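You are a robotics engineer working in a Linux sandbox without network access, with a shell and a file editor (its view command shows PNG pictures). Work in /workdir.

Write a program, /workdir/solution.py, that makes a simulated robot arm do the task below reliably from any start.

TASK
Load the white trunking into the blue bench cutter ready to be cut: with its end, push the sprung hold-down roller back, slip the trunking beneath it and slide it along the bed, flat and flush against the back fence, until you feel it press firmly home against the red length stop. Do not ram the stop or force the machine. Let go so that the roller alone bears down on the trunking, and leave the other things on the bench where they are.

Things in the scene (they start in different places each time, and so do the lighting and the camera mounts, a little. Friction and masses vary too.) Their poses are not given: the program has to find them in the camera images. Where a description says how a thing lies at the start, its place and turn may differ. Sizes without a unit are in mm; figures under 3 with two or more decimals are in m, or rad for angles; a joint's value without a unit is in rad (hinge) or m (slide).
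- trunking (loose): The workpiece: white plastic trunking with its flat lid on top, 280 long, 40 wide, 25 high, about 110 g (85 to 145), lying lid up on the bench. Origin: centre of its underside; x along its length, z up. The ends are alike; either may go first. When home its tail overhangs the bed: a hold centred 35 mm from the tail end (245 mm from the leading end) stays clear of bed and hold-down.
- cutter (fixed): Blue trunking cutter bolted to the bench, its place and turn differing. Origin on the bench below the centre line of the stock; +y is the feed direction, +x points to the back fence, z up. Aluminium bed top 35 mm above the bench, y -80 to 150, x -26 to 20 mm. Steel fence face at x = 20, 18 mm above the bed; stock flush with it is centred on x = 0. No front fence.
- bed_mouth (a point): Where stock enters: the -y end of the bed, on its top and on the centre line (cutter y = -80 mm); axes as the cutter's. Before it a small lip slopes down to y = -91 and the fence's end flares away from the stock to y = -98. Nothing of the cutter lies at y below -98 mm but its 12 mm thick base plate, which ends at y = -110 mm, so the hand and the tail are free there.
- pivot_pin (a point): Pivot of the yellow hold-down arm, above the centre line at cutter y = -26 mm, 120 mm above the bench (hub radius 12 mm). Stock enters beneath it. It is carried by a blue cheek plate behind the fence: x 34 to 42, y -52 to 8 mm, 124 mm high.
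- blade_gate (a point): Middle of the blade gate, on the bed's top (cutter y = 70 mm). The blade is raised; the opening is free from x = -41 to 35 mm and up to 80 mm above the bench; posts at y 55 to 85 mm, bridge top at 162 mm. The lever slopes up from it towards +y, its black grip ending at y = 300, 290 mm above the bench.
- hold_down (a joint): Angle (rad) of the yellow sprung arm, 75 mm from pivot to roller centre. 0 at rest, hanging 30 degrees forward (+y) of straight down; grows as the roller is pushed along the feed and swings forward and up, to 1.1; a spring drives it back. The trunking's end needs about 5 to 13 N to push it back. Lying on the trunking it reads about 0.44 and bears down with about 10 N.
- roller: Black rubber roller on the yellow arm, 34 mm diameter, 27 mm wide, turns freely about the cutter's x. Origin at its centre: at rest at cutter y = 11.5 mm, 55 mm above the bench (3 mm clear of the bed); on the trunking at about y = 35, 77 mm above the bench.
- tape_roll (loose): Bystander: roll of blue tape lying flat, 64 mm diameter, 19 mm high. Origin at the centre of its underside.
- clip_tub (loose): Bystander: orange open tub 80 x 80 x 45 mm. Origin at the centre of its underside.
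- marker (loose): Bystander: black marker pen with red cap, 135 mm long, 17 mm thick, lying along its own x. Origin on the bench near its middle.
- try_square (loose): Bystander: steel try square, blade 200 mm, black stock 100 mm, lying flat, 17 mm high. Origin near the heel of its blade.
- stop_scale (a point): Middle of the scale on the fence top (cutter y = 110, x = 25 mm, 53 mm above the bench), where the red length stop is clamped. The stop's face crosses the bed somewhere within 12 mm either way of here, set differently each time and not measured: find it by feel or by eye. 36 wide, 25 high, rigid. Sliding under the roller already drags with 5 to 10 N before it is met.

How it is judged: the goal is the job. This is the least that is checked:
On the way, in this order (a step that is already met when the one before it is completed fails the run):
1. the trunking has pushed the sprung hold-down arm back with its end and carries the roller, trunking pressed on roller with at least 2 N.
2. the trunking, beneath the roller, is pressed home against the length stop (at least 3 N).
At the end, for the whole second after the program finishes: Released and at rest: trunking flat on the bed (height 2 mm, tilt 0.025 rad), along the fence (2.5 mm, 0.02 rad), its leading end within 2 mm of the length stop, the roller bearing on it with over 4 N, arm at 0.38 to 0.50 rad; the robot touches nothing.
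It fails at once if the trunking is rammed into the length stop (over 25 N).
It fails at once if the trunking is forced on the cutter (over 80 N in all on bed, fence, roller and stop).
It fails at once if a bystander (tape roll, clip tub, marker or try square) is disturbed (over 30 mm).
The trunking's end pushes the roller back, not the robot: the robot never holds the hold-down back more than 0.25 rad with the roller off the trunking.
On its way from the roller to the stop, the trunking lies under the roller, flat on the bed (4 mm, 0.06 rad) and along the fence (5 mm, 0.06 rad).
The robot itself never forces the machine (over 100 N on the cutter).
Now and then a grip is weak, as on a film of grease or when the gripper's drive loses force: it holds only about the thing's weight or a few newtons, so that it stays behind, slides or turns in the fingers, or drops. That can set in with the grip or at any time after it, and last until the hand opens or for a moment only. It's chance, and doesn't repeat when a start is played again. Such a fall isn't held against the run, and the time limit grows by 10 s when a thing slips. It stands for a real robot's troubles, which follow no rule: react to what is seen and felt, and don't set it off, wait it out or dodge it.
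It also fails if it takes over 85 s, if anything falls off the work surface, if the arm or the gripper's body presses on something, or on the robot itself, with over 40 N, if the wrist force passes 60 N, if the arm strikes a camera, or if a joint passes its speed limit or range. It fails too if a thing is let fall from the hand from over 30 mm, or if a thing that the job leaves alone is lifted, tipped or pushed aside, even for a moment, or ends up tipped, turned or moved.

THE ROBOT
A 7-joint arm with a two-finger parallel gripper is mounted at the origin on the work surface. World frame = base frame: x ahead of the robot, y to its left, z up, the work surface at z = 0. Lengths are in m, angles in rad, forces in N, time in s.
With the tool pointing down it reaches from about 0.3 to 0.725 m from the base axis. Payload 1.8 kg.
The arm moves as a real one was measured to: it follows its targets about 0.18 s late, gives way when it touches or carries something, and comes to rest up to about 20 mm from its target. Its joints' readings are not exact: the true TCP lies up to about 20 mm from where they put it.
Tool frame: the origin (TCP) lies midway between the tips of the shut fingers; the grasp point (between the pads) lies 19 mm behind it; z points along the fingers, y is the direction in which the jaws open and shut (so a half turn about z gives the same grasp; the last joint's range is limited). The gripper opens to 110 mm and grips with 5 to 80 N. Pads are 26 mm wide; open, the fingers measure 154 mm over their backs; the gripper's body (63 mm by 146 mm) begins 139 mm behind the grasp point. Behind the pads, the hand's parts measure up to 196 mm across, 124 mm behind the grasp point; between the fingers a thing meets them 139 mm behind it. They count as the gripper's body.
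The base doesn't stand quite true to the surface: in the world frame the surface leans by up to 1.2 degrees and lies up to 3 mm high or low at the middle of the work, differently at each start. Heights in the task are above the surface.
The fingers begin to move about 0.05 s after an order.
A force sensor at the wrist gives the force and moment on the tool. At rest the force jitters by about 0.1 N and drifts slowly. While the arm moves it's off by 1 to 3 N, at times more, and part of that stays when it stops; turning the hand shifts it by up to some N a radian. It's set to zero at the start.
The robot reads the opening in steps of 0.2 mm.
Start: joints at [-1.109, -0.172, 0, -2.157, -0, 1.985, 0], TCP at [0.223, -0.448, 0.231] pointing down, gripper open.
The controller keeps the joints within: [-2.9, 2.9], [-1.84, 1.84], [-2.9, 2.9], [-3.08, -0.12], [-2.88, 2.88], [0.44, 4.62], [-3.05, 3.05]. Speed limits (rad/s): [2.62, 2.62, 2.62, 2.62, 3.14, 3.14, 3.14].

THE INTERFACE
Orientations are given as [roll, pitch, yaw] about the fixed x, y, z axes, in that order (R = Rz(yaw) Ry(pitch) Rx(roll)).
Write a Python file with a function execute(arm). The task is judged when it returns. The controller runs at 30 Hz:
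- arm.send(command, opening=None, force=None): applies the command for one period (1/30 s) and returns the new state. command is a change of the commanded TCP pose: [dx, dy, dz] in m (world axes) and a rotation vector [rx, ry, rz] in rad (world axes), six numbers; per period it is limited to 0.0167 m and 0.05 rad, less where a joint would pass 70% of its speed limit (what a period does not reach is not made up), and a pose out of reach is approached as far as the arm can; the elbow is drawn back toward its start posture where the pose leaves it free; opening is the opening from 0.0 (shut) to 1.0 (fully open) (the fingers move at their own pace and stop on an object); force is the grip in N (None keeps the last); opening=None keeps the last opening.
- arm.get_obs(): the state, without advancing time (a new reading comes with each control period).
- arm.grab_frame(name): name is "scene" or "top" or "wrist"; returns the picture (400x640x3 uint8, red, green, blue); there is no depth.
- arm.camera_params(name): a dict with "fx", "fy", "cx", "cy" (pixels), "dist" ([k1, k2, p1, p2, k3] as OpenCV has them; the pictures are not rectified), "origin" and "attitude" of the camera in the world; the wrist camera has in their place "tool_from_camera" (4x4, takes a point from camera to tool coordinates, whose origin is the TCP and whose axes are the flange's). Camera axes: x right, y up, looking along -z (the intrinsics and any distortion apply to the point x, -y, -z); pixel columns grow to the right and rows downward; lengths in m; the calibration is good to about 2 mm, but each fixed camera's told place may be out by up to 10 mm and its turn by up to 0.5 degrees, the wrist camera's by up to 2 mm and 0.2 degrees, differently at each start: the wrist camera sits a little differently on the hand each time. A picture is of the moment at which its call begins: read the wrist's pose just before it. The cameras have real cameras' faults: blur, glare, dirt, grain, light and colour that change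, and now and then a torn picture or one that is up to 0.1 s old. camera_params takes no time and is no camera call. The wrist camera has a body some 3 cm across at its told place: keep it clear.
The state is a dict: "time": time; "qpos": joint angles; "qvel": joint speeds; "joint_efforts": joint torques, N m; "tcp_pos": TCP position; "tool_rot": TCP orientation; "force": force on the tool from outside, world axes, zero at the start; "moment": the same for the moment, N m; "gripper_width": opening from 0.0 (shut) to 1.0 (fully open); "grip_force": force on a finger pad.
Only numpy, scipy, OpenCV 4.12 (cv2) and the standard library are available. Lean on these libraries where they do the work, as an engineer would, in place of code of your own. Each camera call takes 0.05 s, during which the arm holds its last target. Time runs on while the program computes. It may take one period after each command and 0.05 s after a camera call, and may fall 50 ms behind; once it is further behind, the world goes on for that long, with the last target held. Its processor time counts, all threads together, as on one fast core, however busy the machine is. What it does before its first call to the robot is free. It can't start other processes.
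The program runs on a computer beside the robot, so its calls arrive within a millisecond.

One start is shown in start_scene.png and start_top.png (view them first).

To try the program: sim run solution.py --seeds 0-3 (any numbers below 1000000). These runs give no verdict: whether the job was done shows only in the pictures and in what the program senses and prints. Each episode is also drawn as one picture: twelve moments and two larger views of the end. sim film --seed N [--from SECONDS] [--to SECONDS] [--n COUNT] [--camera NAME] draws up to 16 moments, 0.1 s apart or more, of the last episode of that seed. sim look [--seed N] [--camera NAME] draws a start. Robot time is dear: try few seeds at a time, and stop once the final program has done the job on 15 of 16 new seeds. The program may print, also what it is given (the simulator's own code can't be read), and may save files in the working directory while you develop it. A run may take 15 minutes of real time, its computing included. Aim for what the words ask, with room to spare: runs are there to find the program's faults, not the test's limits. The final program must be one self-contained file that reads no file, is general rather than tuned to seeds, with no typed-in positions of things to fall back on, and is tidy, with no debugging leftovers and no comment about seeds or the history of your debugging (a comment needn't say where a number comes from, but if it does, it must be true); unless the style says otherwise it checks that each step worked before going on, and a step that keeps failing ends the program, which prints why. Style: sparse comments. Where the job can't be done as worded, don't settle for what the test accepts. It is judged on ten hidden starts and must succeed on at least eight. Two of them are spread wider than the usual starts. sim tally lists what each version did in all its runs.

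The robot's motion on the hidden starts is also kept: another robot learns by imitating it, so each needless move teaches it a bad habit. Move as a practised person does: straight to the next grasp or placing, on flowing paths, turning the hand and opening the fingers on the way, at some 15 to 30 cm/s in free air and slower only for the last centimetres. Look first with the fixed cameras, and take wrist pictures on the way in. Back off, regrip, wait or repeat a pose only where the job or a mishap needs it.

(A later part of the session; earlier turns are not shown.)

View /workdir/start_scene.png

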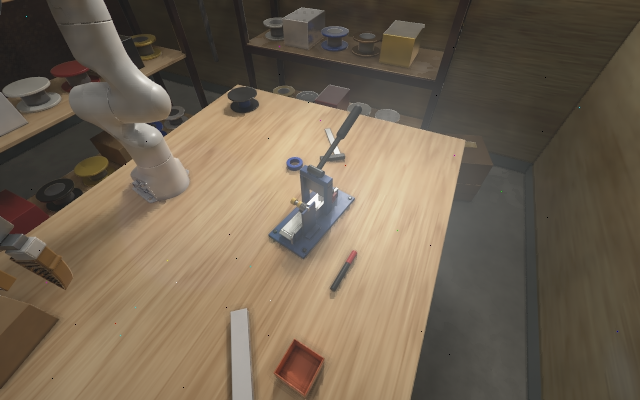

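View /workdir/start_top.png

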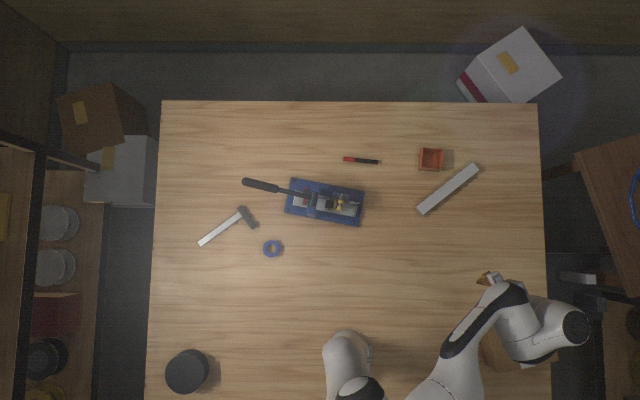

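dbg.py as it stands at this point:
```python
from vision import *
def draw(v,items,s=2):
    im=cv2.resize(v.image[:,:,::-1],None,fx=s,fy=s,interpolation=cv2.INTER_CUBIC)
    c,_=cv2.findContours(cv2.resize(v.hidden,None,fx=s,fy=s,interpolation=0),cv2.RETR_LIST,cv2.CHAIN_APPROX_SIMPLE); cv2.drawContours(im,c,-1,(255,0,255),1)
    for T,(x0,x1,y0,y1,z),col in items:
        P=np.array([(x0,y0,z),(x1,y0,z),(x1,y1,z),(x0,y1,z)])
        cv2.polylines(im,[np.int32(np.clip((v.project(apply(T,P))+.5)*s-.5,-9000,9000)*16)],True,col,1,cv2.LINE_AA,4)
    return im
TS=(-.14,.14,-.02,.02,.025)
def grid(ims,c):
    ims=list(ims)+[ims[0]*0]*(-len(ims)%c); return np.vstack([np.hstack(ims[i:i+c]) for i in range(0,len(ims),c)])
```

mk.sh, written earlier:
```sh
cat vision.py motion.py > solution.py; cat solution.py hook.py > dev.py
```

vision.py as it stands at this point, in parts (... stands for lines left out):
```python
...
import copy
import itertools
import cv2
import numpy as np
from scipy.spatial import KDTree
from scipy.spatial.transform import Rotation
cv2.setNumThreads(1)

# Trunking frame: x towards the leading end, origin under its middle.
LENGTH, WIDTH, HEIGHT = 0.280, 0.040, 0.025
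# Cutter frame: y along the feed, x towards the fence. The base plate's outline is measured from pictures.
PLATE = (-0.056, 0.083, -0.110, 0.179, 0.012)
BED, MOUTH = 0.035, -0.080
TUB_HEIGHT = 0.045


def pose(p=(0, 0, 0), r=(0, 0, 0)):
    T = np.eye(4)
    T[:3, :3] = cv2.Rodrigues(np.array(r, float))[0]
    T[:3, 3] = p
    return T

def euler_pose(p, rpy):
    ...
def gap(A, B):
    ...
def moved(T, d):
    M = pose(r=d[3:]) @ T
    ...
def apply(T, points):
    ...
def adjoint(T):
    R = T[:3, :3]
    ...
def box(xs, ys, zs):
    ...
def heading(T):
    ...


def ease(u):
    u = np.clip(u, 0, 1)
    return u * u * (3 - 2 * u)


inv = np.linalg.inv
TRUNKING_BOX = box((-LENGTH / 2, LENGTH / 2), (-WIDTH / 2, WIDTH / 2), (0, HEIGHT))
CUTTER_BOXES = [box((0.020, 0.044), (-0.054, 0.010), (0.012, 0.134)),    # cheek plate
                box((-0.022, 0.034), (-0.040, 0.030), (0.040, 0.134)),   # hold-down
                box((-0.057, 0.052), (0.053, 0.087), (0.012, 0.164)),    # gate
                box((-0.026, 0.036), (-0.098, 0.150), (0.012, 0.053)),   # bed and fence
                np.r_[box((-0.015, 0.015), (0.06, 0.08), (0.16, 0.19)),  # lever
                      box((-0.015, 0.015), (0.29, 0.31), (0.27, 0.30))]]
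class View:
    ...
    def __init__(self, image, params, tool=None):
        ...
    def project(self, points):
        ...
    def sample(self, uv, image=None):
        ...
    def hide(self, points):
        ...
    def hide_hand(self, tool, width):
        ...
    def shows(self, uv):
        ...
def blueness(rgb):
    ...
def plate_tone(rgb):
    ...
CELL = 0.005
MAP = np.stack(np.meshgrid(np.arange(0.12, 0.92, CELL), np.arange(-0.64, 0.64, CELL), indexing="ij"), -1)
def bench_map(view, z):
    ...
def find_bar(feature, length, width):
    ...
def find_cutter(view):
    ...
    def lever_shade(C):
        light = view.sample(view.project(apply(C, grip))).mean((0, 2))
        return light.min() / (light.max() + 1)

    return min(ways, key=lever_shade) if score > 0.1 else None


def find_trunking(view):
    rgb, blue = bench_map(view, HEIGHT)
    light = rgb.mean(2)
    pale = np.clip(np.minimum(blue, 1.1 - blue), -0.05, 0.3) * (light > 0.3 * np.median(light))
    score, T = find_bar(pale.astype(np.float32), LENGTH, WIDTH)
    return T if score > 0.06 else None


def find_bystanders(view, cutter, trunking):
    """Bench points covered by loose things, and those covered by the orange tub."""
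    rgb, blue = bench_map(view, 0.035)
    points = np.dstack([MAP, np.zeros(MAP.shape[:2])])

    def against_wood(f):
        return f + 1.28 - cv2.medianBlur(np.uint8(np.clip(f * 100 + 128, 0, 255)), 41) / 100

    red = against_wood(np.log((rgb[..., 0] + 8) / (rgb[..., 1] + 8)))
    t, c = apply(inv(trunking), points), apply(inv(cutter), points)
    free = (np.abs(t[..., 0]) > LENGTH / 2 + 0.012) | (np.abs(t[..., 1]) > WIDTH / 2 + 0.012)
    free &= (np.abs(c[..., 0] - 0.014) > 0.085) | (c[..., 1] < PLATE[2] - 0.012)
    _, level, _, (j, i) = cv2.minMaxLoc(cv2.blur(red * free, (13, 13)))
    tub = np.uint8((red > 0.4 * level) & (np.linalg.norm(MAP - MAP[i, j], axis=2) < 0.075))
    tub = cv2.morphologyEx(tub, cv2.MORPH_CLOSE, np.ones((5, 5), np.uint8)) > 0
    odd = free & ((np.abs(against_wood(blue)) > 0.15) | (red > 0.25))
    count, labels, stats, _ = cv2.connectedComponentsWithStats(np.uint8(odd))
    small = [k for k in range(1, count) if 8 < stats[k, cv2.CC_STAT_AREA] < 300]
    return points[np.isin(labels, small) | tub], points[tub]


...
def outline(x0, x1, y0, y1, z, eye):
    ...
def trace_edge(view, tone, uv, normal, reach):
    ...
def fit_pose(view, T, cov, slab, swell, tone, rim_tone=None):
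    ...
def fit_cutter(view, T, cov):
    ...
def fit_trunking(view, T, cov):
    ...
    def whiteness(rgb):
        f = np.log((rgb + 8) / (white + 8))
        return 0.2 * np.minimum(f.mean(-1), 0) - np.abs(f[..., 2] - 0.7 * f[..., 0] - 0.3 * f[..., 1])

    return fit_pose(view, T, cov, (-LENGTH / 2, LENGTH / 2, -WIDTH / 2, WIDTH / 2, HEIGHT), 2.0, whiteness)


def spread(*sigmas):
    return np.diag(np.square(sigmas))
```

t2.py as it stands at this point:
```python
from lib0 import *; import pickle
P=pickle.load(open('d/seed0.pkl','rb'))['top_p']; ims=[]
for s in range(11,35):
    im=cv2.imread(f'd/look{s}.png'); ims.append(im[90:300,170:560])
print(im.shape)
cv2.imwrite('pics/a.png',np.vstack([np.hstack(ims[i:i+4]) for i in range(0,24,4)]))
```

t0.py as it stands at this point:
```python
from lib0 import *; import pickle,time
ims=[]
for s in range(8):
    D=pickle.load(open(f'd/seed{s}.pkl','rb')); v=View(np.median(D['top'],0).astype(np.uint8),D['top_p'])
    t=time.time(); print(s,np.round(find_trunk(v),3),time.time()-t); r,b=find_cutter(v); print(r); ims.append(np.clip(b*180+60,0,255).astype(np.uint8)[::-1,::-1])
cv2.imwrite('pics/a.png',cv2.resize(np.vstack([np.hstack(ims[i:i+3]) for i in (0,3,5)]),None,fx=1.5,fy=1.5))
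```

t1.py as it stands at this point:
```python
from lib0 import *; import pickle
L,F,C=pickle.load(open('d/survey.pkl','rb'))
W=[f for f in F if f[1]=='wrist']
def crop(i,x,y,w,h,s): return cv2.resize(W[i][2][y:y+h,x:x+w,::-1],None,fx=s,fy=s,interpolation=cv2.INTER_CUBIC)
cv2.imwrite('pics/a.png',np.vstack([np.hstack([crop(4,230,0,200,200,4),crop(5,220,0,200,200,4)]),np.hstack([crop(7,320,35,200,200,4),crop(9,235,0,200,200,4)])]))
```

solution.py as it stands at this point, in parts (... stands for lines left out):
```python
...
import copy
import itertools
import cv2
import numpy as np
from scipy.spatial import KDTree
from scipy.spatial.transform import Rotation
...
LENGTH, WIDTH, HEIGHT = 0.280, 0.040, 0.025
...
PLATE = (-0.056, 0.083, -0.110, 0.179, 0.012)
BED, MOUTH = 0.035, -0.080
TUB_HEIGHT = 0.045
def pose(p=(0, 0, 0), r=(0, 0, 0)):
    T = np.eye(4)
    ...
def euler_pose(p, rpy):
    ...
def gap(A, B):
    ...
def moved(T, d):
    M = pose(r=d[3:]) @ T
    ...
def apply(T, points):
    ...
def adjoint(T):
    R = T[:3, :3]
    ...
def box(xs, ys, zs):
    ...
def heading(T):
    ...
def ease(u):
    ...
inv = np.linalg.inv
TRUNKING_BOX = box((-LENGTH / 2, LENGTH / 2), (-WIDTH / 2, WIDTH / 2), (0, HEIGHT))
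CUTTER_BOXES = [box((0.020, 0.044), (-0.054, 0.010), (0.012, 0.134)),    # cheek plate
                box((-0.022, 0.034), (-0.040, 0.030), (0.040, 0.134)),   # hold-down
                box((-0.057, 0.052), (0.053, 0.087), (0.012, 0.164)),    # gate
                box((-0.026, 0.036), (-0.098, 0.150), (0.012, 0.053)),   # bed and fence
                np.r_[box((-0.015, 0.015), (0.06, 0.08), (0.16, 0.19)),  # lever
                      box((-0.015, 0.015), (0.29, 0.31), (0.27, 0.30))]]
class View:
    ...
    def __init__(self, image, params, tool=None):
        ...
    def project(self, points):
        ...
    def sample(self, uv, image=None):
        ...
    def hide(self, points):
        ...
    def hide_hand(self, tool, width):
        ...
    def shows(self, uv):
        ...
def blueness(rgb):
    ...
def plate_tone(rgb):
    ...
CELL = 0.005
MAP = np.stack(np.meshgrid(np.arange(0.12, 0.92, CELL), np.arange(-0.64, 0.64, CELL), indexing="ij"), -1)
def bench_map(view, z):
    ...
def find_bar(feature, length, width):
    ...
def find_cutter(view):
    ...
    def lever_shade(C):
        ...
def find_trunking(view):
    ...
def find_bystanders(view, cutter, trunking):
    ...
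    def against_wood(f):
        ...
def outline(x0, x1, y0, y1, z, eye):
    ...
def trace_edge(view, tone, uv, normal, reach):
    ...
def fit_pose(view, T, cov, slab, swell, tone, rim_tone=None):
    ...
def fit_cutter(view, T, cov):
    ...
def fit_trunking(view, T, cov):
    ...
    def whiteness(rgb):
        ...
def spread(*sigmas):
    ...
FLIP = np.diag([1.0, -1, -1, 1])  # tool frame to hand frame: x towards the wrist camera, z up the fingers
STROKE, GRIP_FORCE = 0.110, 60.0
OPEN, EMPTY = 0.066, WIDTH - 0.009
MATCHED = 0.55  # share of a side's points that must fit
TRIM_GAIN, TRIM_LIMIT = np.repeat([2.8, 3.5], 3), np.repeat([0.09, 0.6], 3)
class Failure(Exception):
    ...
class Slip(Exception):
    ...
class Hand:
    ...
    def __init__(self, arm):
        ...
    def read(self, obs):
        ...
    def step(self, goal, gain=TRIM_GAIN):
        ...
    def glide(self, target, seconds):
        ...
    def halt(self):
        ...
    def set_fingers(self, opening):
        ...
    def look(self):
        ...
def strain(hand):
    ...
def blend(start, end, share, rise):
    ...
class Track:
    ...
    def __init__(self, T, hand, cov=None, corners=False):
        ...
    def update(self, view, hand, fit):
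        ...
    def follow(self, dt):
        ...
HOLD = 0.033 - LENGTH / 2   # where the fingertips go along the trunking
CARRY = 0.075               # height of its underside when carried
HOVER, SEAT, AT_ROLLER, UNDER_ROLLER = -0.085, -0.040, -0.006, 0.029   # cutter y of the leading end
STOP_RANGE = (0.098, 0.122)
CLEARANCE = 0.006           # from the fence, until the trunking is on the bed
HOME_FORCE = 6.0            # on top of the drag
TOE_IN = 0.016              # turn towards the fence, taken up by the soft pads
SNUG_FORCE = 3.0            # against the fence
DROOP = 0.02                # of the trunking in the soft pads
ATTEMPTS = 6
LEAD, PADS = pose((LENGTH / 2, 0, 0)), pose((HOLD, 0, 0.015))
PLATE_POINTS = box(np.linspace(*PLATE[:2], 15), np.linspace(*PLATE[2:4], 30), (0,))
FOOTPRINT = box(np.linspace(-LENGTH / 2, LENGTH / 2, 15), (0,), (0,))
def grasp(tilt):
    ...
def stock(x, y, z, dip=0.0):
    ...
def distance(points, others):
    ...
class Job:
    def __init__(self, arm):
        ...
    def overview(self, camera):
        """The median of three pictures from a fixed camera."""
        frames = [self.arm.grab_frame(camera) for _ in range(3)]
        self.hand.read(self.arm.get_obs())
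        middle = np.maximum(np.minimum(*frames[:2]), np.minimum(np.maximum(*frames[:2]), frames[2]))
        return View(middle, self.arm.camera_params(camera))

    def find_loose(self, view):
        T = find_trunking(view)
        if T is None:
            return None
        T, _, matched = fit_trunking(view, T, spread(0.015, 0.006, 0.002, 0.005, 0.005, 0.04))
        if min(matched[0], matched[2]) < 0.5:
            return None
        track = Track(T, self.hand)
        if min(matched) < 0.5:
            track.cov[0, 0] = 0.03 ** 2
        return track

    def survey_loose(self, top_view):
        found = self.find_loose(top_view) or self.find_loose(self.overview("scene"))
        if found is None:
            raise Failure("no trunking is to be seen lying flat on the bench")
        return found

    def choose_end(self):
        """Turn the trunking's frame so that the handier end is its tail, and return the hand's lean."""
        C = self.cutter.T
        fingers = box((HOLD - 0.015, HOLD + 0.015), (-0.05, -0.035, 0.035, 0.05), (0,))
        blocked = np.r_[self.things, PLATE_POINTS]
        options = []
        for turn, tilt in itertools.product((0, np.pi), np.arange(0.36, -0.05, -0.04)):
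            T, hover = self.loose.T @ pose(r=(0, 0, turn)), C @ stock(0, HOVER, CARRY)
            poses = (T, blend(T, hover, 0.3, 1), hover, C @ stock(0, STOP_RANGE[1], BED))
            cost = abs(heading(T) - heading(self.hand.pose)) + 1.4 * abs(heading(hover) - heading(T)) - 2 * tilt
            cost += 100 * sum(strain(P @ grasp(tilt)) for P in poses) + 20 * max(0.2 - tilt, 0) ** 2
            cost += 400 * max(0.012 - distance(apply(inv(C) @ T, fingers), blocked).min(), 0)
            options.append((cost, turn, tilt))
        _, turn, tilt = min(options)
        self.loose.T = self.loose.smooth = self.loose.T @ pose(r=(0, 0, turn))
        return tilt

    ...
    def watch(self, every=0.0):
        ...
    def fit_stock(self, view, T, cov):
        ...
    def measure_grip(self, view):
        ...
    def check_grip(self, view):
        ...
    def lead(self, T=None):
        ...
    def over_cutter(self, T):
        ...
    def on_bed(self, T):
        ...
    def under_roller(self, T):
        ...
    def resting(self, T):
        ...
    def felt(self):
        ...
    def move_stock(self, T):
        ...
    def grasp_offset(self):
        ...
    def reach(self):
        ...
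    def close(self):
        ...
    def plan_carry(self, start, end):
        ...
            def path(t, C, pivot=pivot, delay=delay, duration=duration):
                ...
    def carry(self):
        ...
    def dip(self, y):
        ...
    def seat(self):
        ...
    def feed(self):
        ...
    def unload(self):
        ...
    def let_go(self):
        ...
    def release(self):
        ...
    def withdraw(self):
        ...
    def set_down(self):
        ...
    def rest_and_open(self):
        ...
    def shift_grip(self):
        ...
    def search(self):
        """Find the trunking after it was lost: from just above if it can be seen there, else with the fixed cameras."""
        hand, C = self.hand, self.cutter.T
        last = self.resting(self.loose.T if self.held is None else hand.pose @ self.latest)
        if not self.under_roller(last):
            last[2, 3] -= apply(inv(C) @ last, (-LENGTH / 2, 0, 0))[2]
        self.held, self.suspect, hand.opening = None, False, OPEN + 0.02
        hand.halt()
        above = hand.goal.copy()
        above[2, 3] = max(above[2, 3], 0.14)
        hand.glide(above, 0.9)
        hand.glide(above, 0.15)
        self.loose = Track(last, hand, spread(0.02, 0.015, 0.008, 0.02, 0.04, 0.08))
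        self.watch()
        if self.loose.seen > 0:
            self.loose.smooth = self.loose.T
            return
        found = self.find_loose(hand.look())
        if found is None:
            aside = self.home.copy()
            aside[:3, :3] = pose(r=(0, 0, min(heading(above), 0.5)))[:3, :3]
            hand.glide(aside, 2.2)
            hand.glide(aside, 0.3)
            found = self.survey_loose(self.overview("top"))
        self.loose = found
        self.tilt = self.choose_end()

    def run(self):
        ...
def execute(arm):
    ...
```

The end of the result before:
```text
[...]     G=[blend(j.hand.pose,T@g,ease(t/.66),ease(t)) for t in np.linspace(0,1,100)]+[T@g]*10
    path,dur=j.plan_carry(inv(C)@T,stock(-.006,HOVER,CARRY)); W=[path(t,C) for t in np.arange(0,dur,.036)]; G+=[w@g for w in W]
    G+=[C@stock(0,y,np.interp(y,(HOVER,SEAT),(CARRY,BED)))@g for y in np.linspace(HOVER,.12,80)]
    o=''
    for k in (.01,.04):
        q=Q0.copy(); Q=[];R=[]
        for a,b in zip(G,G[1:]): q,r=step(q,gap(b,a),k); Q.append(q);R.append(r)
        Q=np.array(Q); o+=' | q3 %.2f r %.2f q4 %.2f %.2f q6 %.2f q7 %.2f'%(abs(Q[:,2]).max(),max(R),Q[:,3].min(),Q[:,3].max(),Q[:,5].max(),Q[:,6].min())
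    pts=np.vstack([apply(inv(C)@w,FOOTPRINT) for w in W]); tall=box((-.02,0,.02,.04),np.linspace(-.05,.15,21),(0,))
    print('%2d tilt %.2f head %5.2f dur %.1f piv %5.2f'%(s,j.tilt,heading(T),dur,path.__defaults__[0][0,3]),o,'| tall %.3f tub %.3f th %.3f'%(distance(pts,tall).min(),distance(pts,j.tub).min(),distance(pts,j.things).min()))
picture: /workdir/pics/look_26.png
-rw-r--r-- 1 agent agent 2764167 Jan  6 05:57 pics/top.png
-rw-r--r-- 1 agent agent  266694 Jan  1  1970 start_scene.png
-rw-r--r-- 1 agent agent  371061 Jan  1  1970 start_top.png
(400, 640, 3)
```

```bash
cd /workdir && python3 - <<'E'
s=open('vision.py').read()
a=s.index('def find_trunking'); b=s.index('def find_bystanders')
s=s[:a]+'''def pale_bars(view):
    """Up to three poses at which something looks like the trunking, the likeliest first."""
    rgb, blue = bench_map(view, HEIGHT)
    light = rgb.mean(2)
    brightness = light / (cv2.medianBlur(np.uint8(light), 41) + 1.0)
    pale = np.float32(np.clip(np.minimum(blue, 1.1 - blue), -0.05, 0.3) * ease((brightness - 0.45) / 0.6))
    for _ in range(3):
        score, T = find_bar(pale, LENGTH, WIDTH)
        if score < 0.04:
            return
        yield T
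        pale[np.all(np.abs((MAP - T[:2, 3]) @ T[:2, :2]) < (LENGTH / 2, WIDTH), 2)] = 0


'''+s[b:]
open('vision.py','w').write(s)
s=open('motion.py').read()
a=s.index('    def find_loose'); b=s.index('    def choose_end')
s=s[:a]+'''    def survey_loose(self, top_view):
        fit, T = find_trunking(top_view)
        if fit < CLEAR_FIT:
            fit, T = max((fit, T), find_trunking(self.overview("scene")), key=lambda found: found[0])
        if fit < FAIR_FIT:
            raise Failure("no trunking is to be seen lying flat on the bench")
        return Track(T, self.hand)

'''+s[b:]
s=s.replace('''        found = self.find_loose(hand.look())
        if found is None:
''','''        fit, T = find_trunking(hand.look())
        self.loose = Track(T, hand)
        if fit < CLEAR_FIT:
''').replace('''            found = self.survey_loose(self.overview("top"))
        self.loose = found
''','''            self.loose = self.survey_loose(self.overview("top"))
''')
open('motion.py','w').write(s)
s=open('vision.py').read()
s=s.replace('''def spread(*sigmas):
    return np.diag(np.square(sigmas))
''','''def find_trunking(view):
    """How well the best pale bar fits the trunking's outline, from 0 to 1, and its pose."""
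    best = (0.0, None)
    for T in pale_bars(view):
        for slide in (0.015, 0.03):
            T, _, matched = fit_trunking(view, T, spread(slide, 0.006, 0.002, 0.005, 0.005, 0.04))
            best = max(best, (matched[0] * matched[2] * (matched[1] + matched[3]) / 2, T), key=lambda found: found[0])
            if best[0] >= CLEAR_FIT:
                return best
    return best
''').replace('''inv = np.linalg.inv
''','''def spread(*sigmas):
    return np.diag(np.square(sigmas))


inv = np.linalg.inv
''').replace('''TUB_HEIGHT = 0.045
''','''TUB_HEIGHT = 0.045
FAIR_FIT, CLEAR_FIT = 0.25, 0.6
''')
open('vision.py','w').write(s)
E
sh mk.sh
for s in $(seq 35 70); do p=$(sim look --seed $s --camera top | awk '{print $2}'); mv $p d/look$s.png; done
cat > t10.py <<'E'
from dbg import *; import pickle,time
np.set_printoptions(suppress=True,linewidth=200,precision=2)
ims=[]; P0=pickle.load(open('d/seed0.pkl','rb'))['top_p']
V=[]
for s in list(range(8))+list(range(10,71)):
    if s<8: D=pickle.load(open(f'd/seed{s}.pkl','rb')); v=View(np.median(D['top'],0).astype(np.uint8),D['top_p'])
    else: v=View(cv2.imread(f'd/look{s}.png')[:,:,::-1].copy(),P0)
    V.append((s,v))
for t,im,p,*_ in pickle.load(open('d/run_580_604.pkl','rb'))['V'][1:40]:
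    if 'origin' in p: V.append(('r11',View(cv2.imdecode(im,1),p)))
lay=[]
for s,v in V:
    t=time.time(); C=find_cutter(v); S=spread(.006,.006,.002,.005,.005,.04); C,_,m2=fit_cutter(v,C,S); f,T=find_trunking(v); t1=time.time()
    print(s,C[:2,3],round(heading(C),2),m2,'fit %.2f'%f,T[:2,3],round(heading(T),2),'%.2f'%(t1-t),[b[:2,3] for b in pale_bars(v)])
    th,tub=find_bystanders(v,C,T)
    if s!='r11': lay.append((s,C,T,th,tub))
    v.hidden[:]=0; im=draw(v,[(T,TS,(0,255,0)),(C,PLATE,(0,255,255))],1)
    for P,c in((tub[::3],(255,0,255)),):
        for u in v.project(P+(0,0,.03)).round().astype(int): im[min(u[1],399),min(u[0],639)]=c
    cv2.putText(im,str(s),(175,110),0,.6,(255,255,255),2)
    ims.append(im[90:300,170:560])
pickle.dump(lay,open('d/lay.pkl','wb'))
cv2.imwrite('pics/a.png',grid(ims[33:],5))
for s in range(8):
    D=pickle.load(open(f'd/seed{s}.pkl','rb')); o=[]
    for c in('top','scene','wrist'):
        T=euler_pose(D['obs']['tcp_pos'],D['obs']['tool_rot']); v=View(D[c][0],D[c+'_p'],T if c=='wrist' else None)
        if c=='wrist': v.hide_hand(T,.11)
        f,t=find_trunking(v); o.append(None if t is None else np.r_[f,t[:2,3],heading(t)])
    print(s,*o)
E
python3 t10.py
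```

View /workdir/pics/a.png

```text
0 [0.55 0.05] -0.24 [1.   0.92 0.   1.  ] fit 1.00 [ 0.49 -0.34] 2.85 0.26 [array([ 0.5 , -0.34]), array([ 0.18, -0.5 ]), array([0.48, 0.45])]
1 [0.55 0.24] 0.22 [1. 1. 1. 1.] fit 1.00 [ 0.59 -0.22] 2.43 0.25 [array([ 0.59, -0.21]), array([ 0.18, -0.53]), array([0.43, 0.57])]
2 [0.6  0.14] -0.21 [1. 1. 1. 1.] fit 1.00 [ 0.44 -0.19] 2.59 0.32 [array([ 0.44, -0.19]), array([ 0.19, -0.5 ]), array([0.45, 0.54])]
3 [0.6  0.01] 0.04 [1. 1. 1. 1.] fit 1.00 [ 0.45 -0.37] 2.61 0.33 [array([ 0.45, -0.36]), array([0.49, 0.45]), array([ 0.18, -0.5 ])]
4 [0.5  0.23] -0.22 [1. 1. 1. 1.] fit 1.00 [ 0.51 -0.13] 2.62 0.35 [array([ 0.51, -0.13]), array([0.34, 0.4 ]), array([ 0.18, -0.53])]
5 [0.54 0.08] -0.11 [1.   0.92 1.   1.  ] fit 1.00 [ 0.53 -0.38] 1.05 0.19 [array([ 0.53, -0.38]), array([ 0.19, -0.49]), array([ 0.14, -0.57])]
6 [0.52 0.11] -0.06 [1. 1. 1. 1.] fit 1.00 [ 0.46 -0.27] 0.96 0.30 [array([ 0.46, -0.26]), array([0.39, 0.43]), array([ 0.18, -0.54])]
7 [0.46 0.2 ] -0.13 [1. 1. 1. 1.] fit 1.00 [ 0.52 -0.36] 1.83 0.31 [array([ 0.52, -0.35]), array([ 0.19, -0.49]), array([0.54, 0.23])]
10 [0.5  0.03] -0.14 [1. 1. 1. 1.] fit 1.00 [ 0.42 -0.36] 2.2 0.33 [array([ 0.42, -0.36]), array([ 0.2 , -0.55]), array([0.41, 0.45])]
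11 [0.61 0.09] -0.23 [1. 1. 1. 1.] fit 1.00 [ 0.54 -0.36] 2.42 0.33 [array([ 0.51, -0.34]), array([0.48, 0.45]), array([0.57, 0.12])]
12 [0.43 0.22] -0.17 [1.   1.   0.75 1.  ] fit 1.00 [ 0.52 -0.19] 0.19 0.21 [array([ 0.52, -0.19]), array([0.65, 0.38]), array([0.52, 0.29])]
13 [0.59 0.04] -0.1 [1. 1. 1. 1.] fit 1.00 [ 0.56 -0.21] 2.39 0.23 [array([ 0.56, -0.2 ]), array([ 0.18, -0.52]), array([0.47, 0.44])]
14 [0.6  0.19] 0.18 [1. 1. 1. 1.] fit 1.00 [ 0.59 -0.2 ] 1.56 0.32 [array([ 0.59, -0.2 ]), array([0.42, 0.49]), array([ 0.18, -0.57])]
15 [0.47 0.11] -0.19 [1. 1. 1. 1.] fit 1.00 [ 0.4  -0.21] 2.06 0.31 [array([ 0.4, -0.2]), array([0.43, 0.5 ]), array([ 0.19, -0.52])]
16 [0.44 0.2 ] -0.07 [1. 1. 1. 1.] fit 1.00 [ 0.5  -0.22] 0.04 0.34 [array([ 0.49, -0.21]), array([0.34, 0.54]), array([ 0.17, -0.61])]
17 [0.5  0.13] -0.09 [1. 1. 1. 1.] fit 1.00 [ 0.44 -0.14] 2.36 0.31 [array([ 0.44, -0.14]), array([0.45, 0.49]), array([ 0.18, -0.49])]
18 [0.62 0.11] -0.18 [1. 1. 1. 1.] fit 1.00 [ 0.49 -0.16] 1.06 0.27 [array([ 0.49, -0.15]), array([0.43, 0.47]), array([ 0.21, -0.51])]
19 [0.52 0.22] -0.21 [1. 1. 1. 1.] fit 1.00 [ 0.41 -0.31] 0.05 0.25 [array([ 0.42, -0.3 ]), array([0.43, 0.55]), array([ 0.15, -0.57])]
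20 [0.53 0.17] -0.0 [1. 1. 1. 1.] fit 1.00 [ 0.36 -0.31] 0.08 0.27 [array([ 0.37, -0.31]), array([0.44, 0.49]), array([ 0.22, -0.54])]
21 [0.54 0.07] -0.23 [1. 1. 1. 1.] fit 1.00 [ 0.6  -0.25] 2.33 0.27 [array([ 0.6 , -0.25]), array([ 0.18, -0.49]), array([ 0.14, -0.59])]
22 [0.62 0.14] 0.08 [1.   1.   1.   0.91] fit 1.00 [ 0.53 -0.34] 2.3 0.27 [array([ 0.53, -0.34]), array([ 0.19, -0.52]), array([0.46, 0.47])]
23 [0.63 0.11] -0.19 [1.   1.   1.   0.91] fit 1.00 [ 0.59 -0.21] 2.82 0.26 [array([ 0.58, -0.2 ]), array([ 0.18, -0.56]), array([0.46, 0.48])]
24 [0.47 0.17] 0.01 [1.  1.  1.  0.9] fit 1.00 [ 0.52 -0.27] 0.99 0.28 [array([ 0.51, -0.27]), array([ 0.19, -0.49]), array([0.53, 0.36])]
25 [0.54 0.04] -0.04 [1.   1.   1.   0.83] fit 1.00 [ 0.54 -0.18] 3.05 0.19 [array([ 0.54, -0.17]), array([ 0.21, -0.51]), array([0.43, 0.45])]
26 [0.56 0.12] 0.1 [1.   0.83 1.   1.  ] fit 1.00 [ 0.48 -0.29] 1.97 0.20 [array([ 0.48, -0.29]), array([0.42, 0.49]), array([ 0.23, -0.58])]
27 [0.64 0.02] -0.11 [0.   1.   1.   0.75] fit 1.00 [ 0.49 -0.22] 1.76 0.22 [array([ 0.49, -0.21]), array([ 0.19, -0.5 ]), array([0.49, 0.47])]
28 [0.59 0.17] -0.22 [1.   1.   1.   0.92] fit 1.00 [ 0.57 -0.12] 2.4 0.21 [array([ 0.57, -0.11]), array([ 0.2, -0.5]), array([0.48, 0.49])]
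29 [0.55 0.03] -0.09 [1. 1. 1. 1.] fit 1.00 [ 0.42 -0.27] 2.63 0.26 [array([ 0.43, -0.27]), array([0.42, 0.47]), array([ 0.18, -0.57])]
30 [0.47 0.05] 0.07 [1. 1. 1. 1.] fit 1.00 [ 0.46 -0.33] 1.24 0.29 [array([ 0.46, -0.33]), array([0.39, 0.43]), array([0.53, 0.16])]
31 [0.43 0.04] 0.02 [1. 1. 1. 1.] fit 1.00 [ 0.53 -0.28] 1.07 0.27 [array([ 0.53, -0.28]), array([0.38, 0.43]), array([0.5 , 0.07])]
32 [0.61 0.14] -0.08 [1. 1. 1. 1.] fit 1.00 [ 0.5  -0.23] 2.18 0.23 [array([ 0.49, -0.23]), array([ 0.18, -0.55]), array([0.46, 0.44])]
33 [0.49 0.12] -0.14 [1. 1. 1. 1.] fit 1.00 [ 0.57 -0.18] -0.01 0.20 [array([ 0.58, -0.18]), array([ 0.18, -0.55]), array([0.44, 0.5 ])]
34 [ 0.53 -0.01] 0.09 [1. 1. 1. 1.] fit 1.00 [ 0.46 -0.34] 1.33 0.22 [array([ 0.45, -0.34]), array([ 0.18, -0.55]), array([0.43, 0.47])]
35 [0.66 0.1 ] 0.12 [1. 1. 1. 1.] fit 1.00 [ 0.51 -0.2 ] 0.83 0.22 [array([ 0.51, -0.2 ]), array([0.48, 0.44]), array([ 0.19, -0.56])]
36 [0.53 0.02] -0.06 [1.   1.   1.   0.73] fit 1.00 [ 0.49 -0.17] 0.09 0.26 [array([ 0.48, -0.17]), array([0.43, 0.49]), array([ 0.17, -0.51])]
37 [0.43 0.07] 0.14 [1. 1. 1. 1.] fit 1.00 [ 0.46 -0.16] 0.7 0.27 [array([ 0.46, -0.15]), array([0.47, 0.45]), array([ 0.18, -0.54])]
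38 [0.47 0.01] 0.06 [1. 1. 1. 1.] fit 1.00 [ 0.51 -0.27] 2.28 0.26 [array([ 0.51, -0.27]), array([ 0.19, -0.5 ]), array([0.5 , 0.51])]
39 [0.59 0.01] -0.11 [1. 1. 1. 1.] fit 1.00 [ 0.52 -0.33] 0.3 0.25 [array([ 0.52, -0.33]), array([0.47, 0.44]), array([ 0.19, -0.53])]
40 [0.49 0.07] -0.2 [1. 1. 1. 1.] fit 1.00 [ 0.54 -0.33] 0.57 0.28 [array([ 0.54, -0.32]), array([0.44, 0.46]), array([ 0.18, -0.56])]
41 [0.46 0.17] 0.19 [1.   1.   1.   0.91] fit 1.00 [ 0.4  -0.18] 1.47 0.30 [array([ 0.4 , -0.19]), array([ 0.2 , -0.51]), array([0.47, 0.5 ])]
42 [0.52 0.05] 0.09 [1.   1.   1.   0.64] fit 1.00 [ 0.62 -0.26] 0.43 0.23 [array([ 0.61, -0.26]), array([0.42, 0.48]), array([ 0.18, -0.48])]
43 [0.53 0.09] 0.16 [1. 1. 1. 1.] fit 1.00 [ 0.42 -0.23] 1.79 0.28 [array([ 0.42, -0.23]), array([ 0.18, -0.51]), array([0.44, 0.51])]
44 [0.54 0.09] 0.23 [1.   1.   0.   0.73] fit 1.00 [ 0.44 -0.24] 1.47 0.30 [array([ 0.43, -0.23]), array([ 0.18, -0.55]), array([0.49, 0.47])]
45 [0.6  0.13] 0.16 [1. 1. 1. 1.] fit 1.00 [ 0.6  -0.32] 2.75 0.27 [array([ 0.6 , -0.32]), array([ 0.21, -0.54]), array([0.43, 0.45])]
46 [0.56 0.08] 0.08 [1. 1. 1. 1.] fit 1.00 [ 0.49 -0.14] 2.57 0.23 [array([ 0.49, -0.14]), array([0.44, 0.46]), array([ 0.21, -0.55])]
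47 [0.58 0.14] -0.17 [1. 1. 1. 1.] fit 1.00 [ 0.49 -0.33] 1.07 0.21 [array([ 0.49, -0.33]), array([0.37, 0.44]), array([ 0.18, -0.53])]
48 [0.62 0.21] 0.08 [1. 1. 1. 1.] fit 1.00 [ 0.42 -0.28] 0.34 0.20 [array([ 0.42, -0.27]), array([ 0.18, -0.54]), array([0.45, 0.47])]
49 [0.49 0.16] 0.09 [1.   1.   1.   0.64] fit 1.00 [ 0.55 -0.24] 2.45 0.21 [array([ 0.55, -0.24]), array([ 0.19, -0.52]), array([ 0.14, -0.59])]
50 [0.6  0.17] 0.24 [1. 1. 1. 1.] fit 1.00 [ 0.57 -0.41] 1.92 0.19 [array([ 0.57, -0.41]), array([0.4 , 0.46]), array([ 0.14, -0.58])]
51 [0.61 0.17] -0.11 [1. 1. 1. 1.] fit 1.00 [ 0.5 -0.3] 1.83 0.30 [array([ 0.5, -0.3]), array([ 0.19, -0.54]), array([0.42, 0.47])]
52 [0.51 0.1 ] -0.26 [1. 1. 1. 1.] fit 1.00 [ 0.62 -0.32] 0.16 0.31 [array([ 0.62, -0.32]), array([0.46, 0.48]), array([ 0.13, -0.61])]
53 [0.48 0.2 ] -0.19 [1. 1. 1. 1.] fit 1.00 [ 0.44 -0.24] 0.64 0.31 [array([ 0.44, -0.24]), array([ 0.14, -0.6 ]), array([0.33, 0.59])]
54 [ 0.42 -0.01] 0.06 [1. 1. 1. 1.] fit 1.00 [ 0.38 -0.29] 2.66 0.31 [array([ 0.38, -0.3 ]), array([0.42, 0.43]), array([0.49, 0.01])]
55 [0.52 0.18] -0.16 [1.   0.86 1.   1.  ] fit 1.00 [ 0.5  -0.28] 0.09 0.32 [array([ 0.51, -0.28]), array([ 0.18, -0.52]), array([0.51, 0.56])]
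56 [0.47 0.06] 0.13 [1. 1. 1. 1.] fit 1.00 [ 0.47 -0.26] 1.49 0.27 [array([ 0.47, -0.26]), array([ 0.19, -0.55]), array([0.43, 0.46])]
57 [0.57 0.05] -0.1 [1.   0.92 1.   1.  ] fit 1.00 [ 0.45 -0.34] 2.26 0.27 [array([ 0.45, -0.34]), array([0.44, 0.51]), array([ 0.17, -0.52])]
58 [0.46 0.18] -0.15 [1. 1. 1. 1.] fit 1.00 [ 0.39 -0.32] 0.99 0.29 [array([ 0.39, -0.32]), array([0.44, 0.54]), array([ 0.14, -0.59])]
59 [0.66 0.07] -0.08 [1.   1.   1.   0.83] fit 0.92 [ 0.59 -0.41] 3.01 0.28 [array([ 0.58, -0.41]), array([ 0.18, -0.49]), array([0.43, 0.47])]
60 [ 0.45 -0.02] 0.26 [1. 1. 1. 1.] fit 1.00 [ 0.4  -0.36] 2.43 0.27 [array([ 0.4 , -0.35]), array([0.41, 0.44]), array([ 0.16, -0.61])]
61 [0.45 0.08] 0.13 [1.   1.   1.   0.83] fit 1.00 [ 0.59 -0.12] 3.05 0.28 [array([ 0.59, -0.12]), array([ 0.19, -0.53]), array([0.5, 0.5])]
62 [0.55 0.04] -0.12 [1.   0.79 1.   1.  ] fit 1.00 [ 0.42 -0.16] 0.05 0.28 [array([ 0.42, -0.16]), array([0.43, 0.47]), array([ 0.14, -0.61])]
63 [0.42 0.13] 0.18 [1. 1. 1. 1.] fit 1.00 [ 0.56 -0.34] 1.88 0.28 [array([ 0.56, -0.34]), array([ 0.18, -0.51]), array([0.49, 0.16])]
64 [0.56 0.23] -0.08 [1.   0.92 1.   1.  ] fit 1.00 [ 0.56 -0.32] 1.62 0.27 [array([ 0.56, -0.32]), array([0.41, 0.52]), array([ 0.18, -0.55])]
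65 [0.57 0.25] -0.12 [1.  1.  0.5 1. ] fit 1.00 [ 0.44 -0.17] 2.47 0.22 [array([ 0.44, -0.17]), array([ 0.15, -0.58]), array([ 0.23, -0.57])]
66 [0.55 0.06] 0.09 [1. 1. 1. 1.] fit 1.00 [ 0.58 -0.19] 0.73 0.22 [array([ 0.58, -0.19]), array([0.45, 0.5 ]), array([ 0.14, -0.59])]
67 [0.45 0.05] -0.12 [1. 1. 1. 1.] fit 1.00 [ 0.44 -0.19] 2.35 0.24 [array([ 0.44, -0.2 ]), array([0.44, 0.52]), array([ 0.17, -0.52])]
68 [0.61 0.2 ] 0.08 [1. 1. 1. 1.] fit 1.00 [ 0.56 -0.3 ] 0.83 0.24 [array([ 0.55, -0.3 ]), array([0.41, 0.45]), array([ 0.15, -0.59])]
69 [0.53 0.11] 0.15 [1. 1. 1. 1.] fit 1.00 [ 0.54 -0.22] 0.75 0.24 [array([ 0.55, -0.21]), array([ 0.21, -0.55]), array([0.43, 0.5 ])]
70 [0.54 0.04] 0.21 [1. 1. 1. 1.] fit 1.00 [ 0.45 -0.39] 1.35 0.22 [array([ 0.45, -0.39]), array([0.45, 0.47]), array([ 0.15, -0.55])]
r11 [0.58 0.1 ] -0.23 [1. 1. 1. 1.] fit 1.00 [ 0.5  -0.35] 2.42 0.22 [array([ 0.48, -0.33]), array([0.45, 0.47]), array([0.54, 0.13])]
r11 [0.58 0.1 ] -0.23 [1. 1. 1. 1.] fit 1.00 [ 0.5  -0.35] 2.42 0.20 [array([ 0.5 , -0.35]), array([0.45, 0.47]), array([0.53, 0.11])]
r11 [0.58 0.05] -0.2 [0.   0.73 0.   0.6 ] fit 0.50 [ 0.51 -0.35] 2.42 0.42 [array([ 0.51, -0.35]), array([0.46, 0.45]), array([0.61, 0.27])]
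0 [ 1.    0.49 -0.34  2.85] [ 0.5   0.49 -0.34  2.85] [ 0.45  0.5  -0.35  2.87]
1 [ 1.    0.59 -0.22  2.43] [ 1.    0.6  -0.23  2.43] None
2 [ 1.    0.44 -0.19  2.59] [ 1.    0.43 -0.19  2.59] [ 0.03  0.54 -0.27  2.62]
3 [ 1.    0.45 -0.37  2.61] [ 0.5   0.46 -0.36  2.61] [ 0.5   0.46 -0.37  2.65]
4 [ 1.    0.51 -0.13  2.62] [ 0.5   0.5  -0.12  2.63] None
5 [ 1.    0.53 -0.38  1.05] [ 1.    0.53 -0.39  1.07] [ 0.84  0.53 -0.4   1.08]
6 [ 1.    0.46 -0.27  0.96] [ 1.    0.46 -0.27  0.96] [ 1.    0.46 -0.28  0.97]
7 [ 1.    0.52 -0.36  1.83] [ 0.5   0.52 -0.36  1.83] [ 1.    0.52 -0.38  1.86]
```

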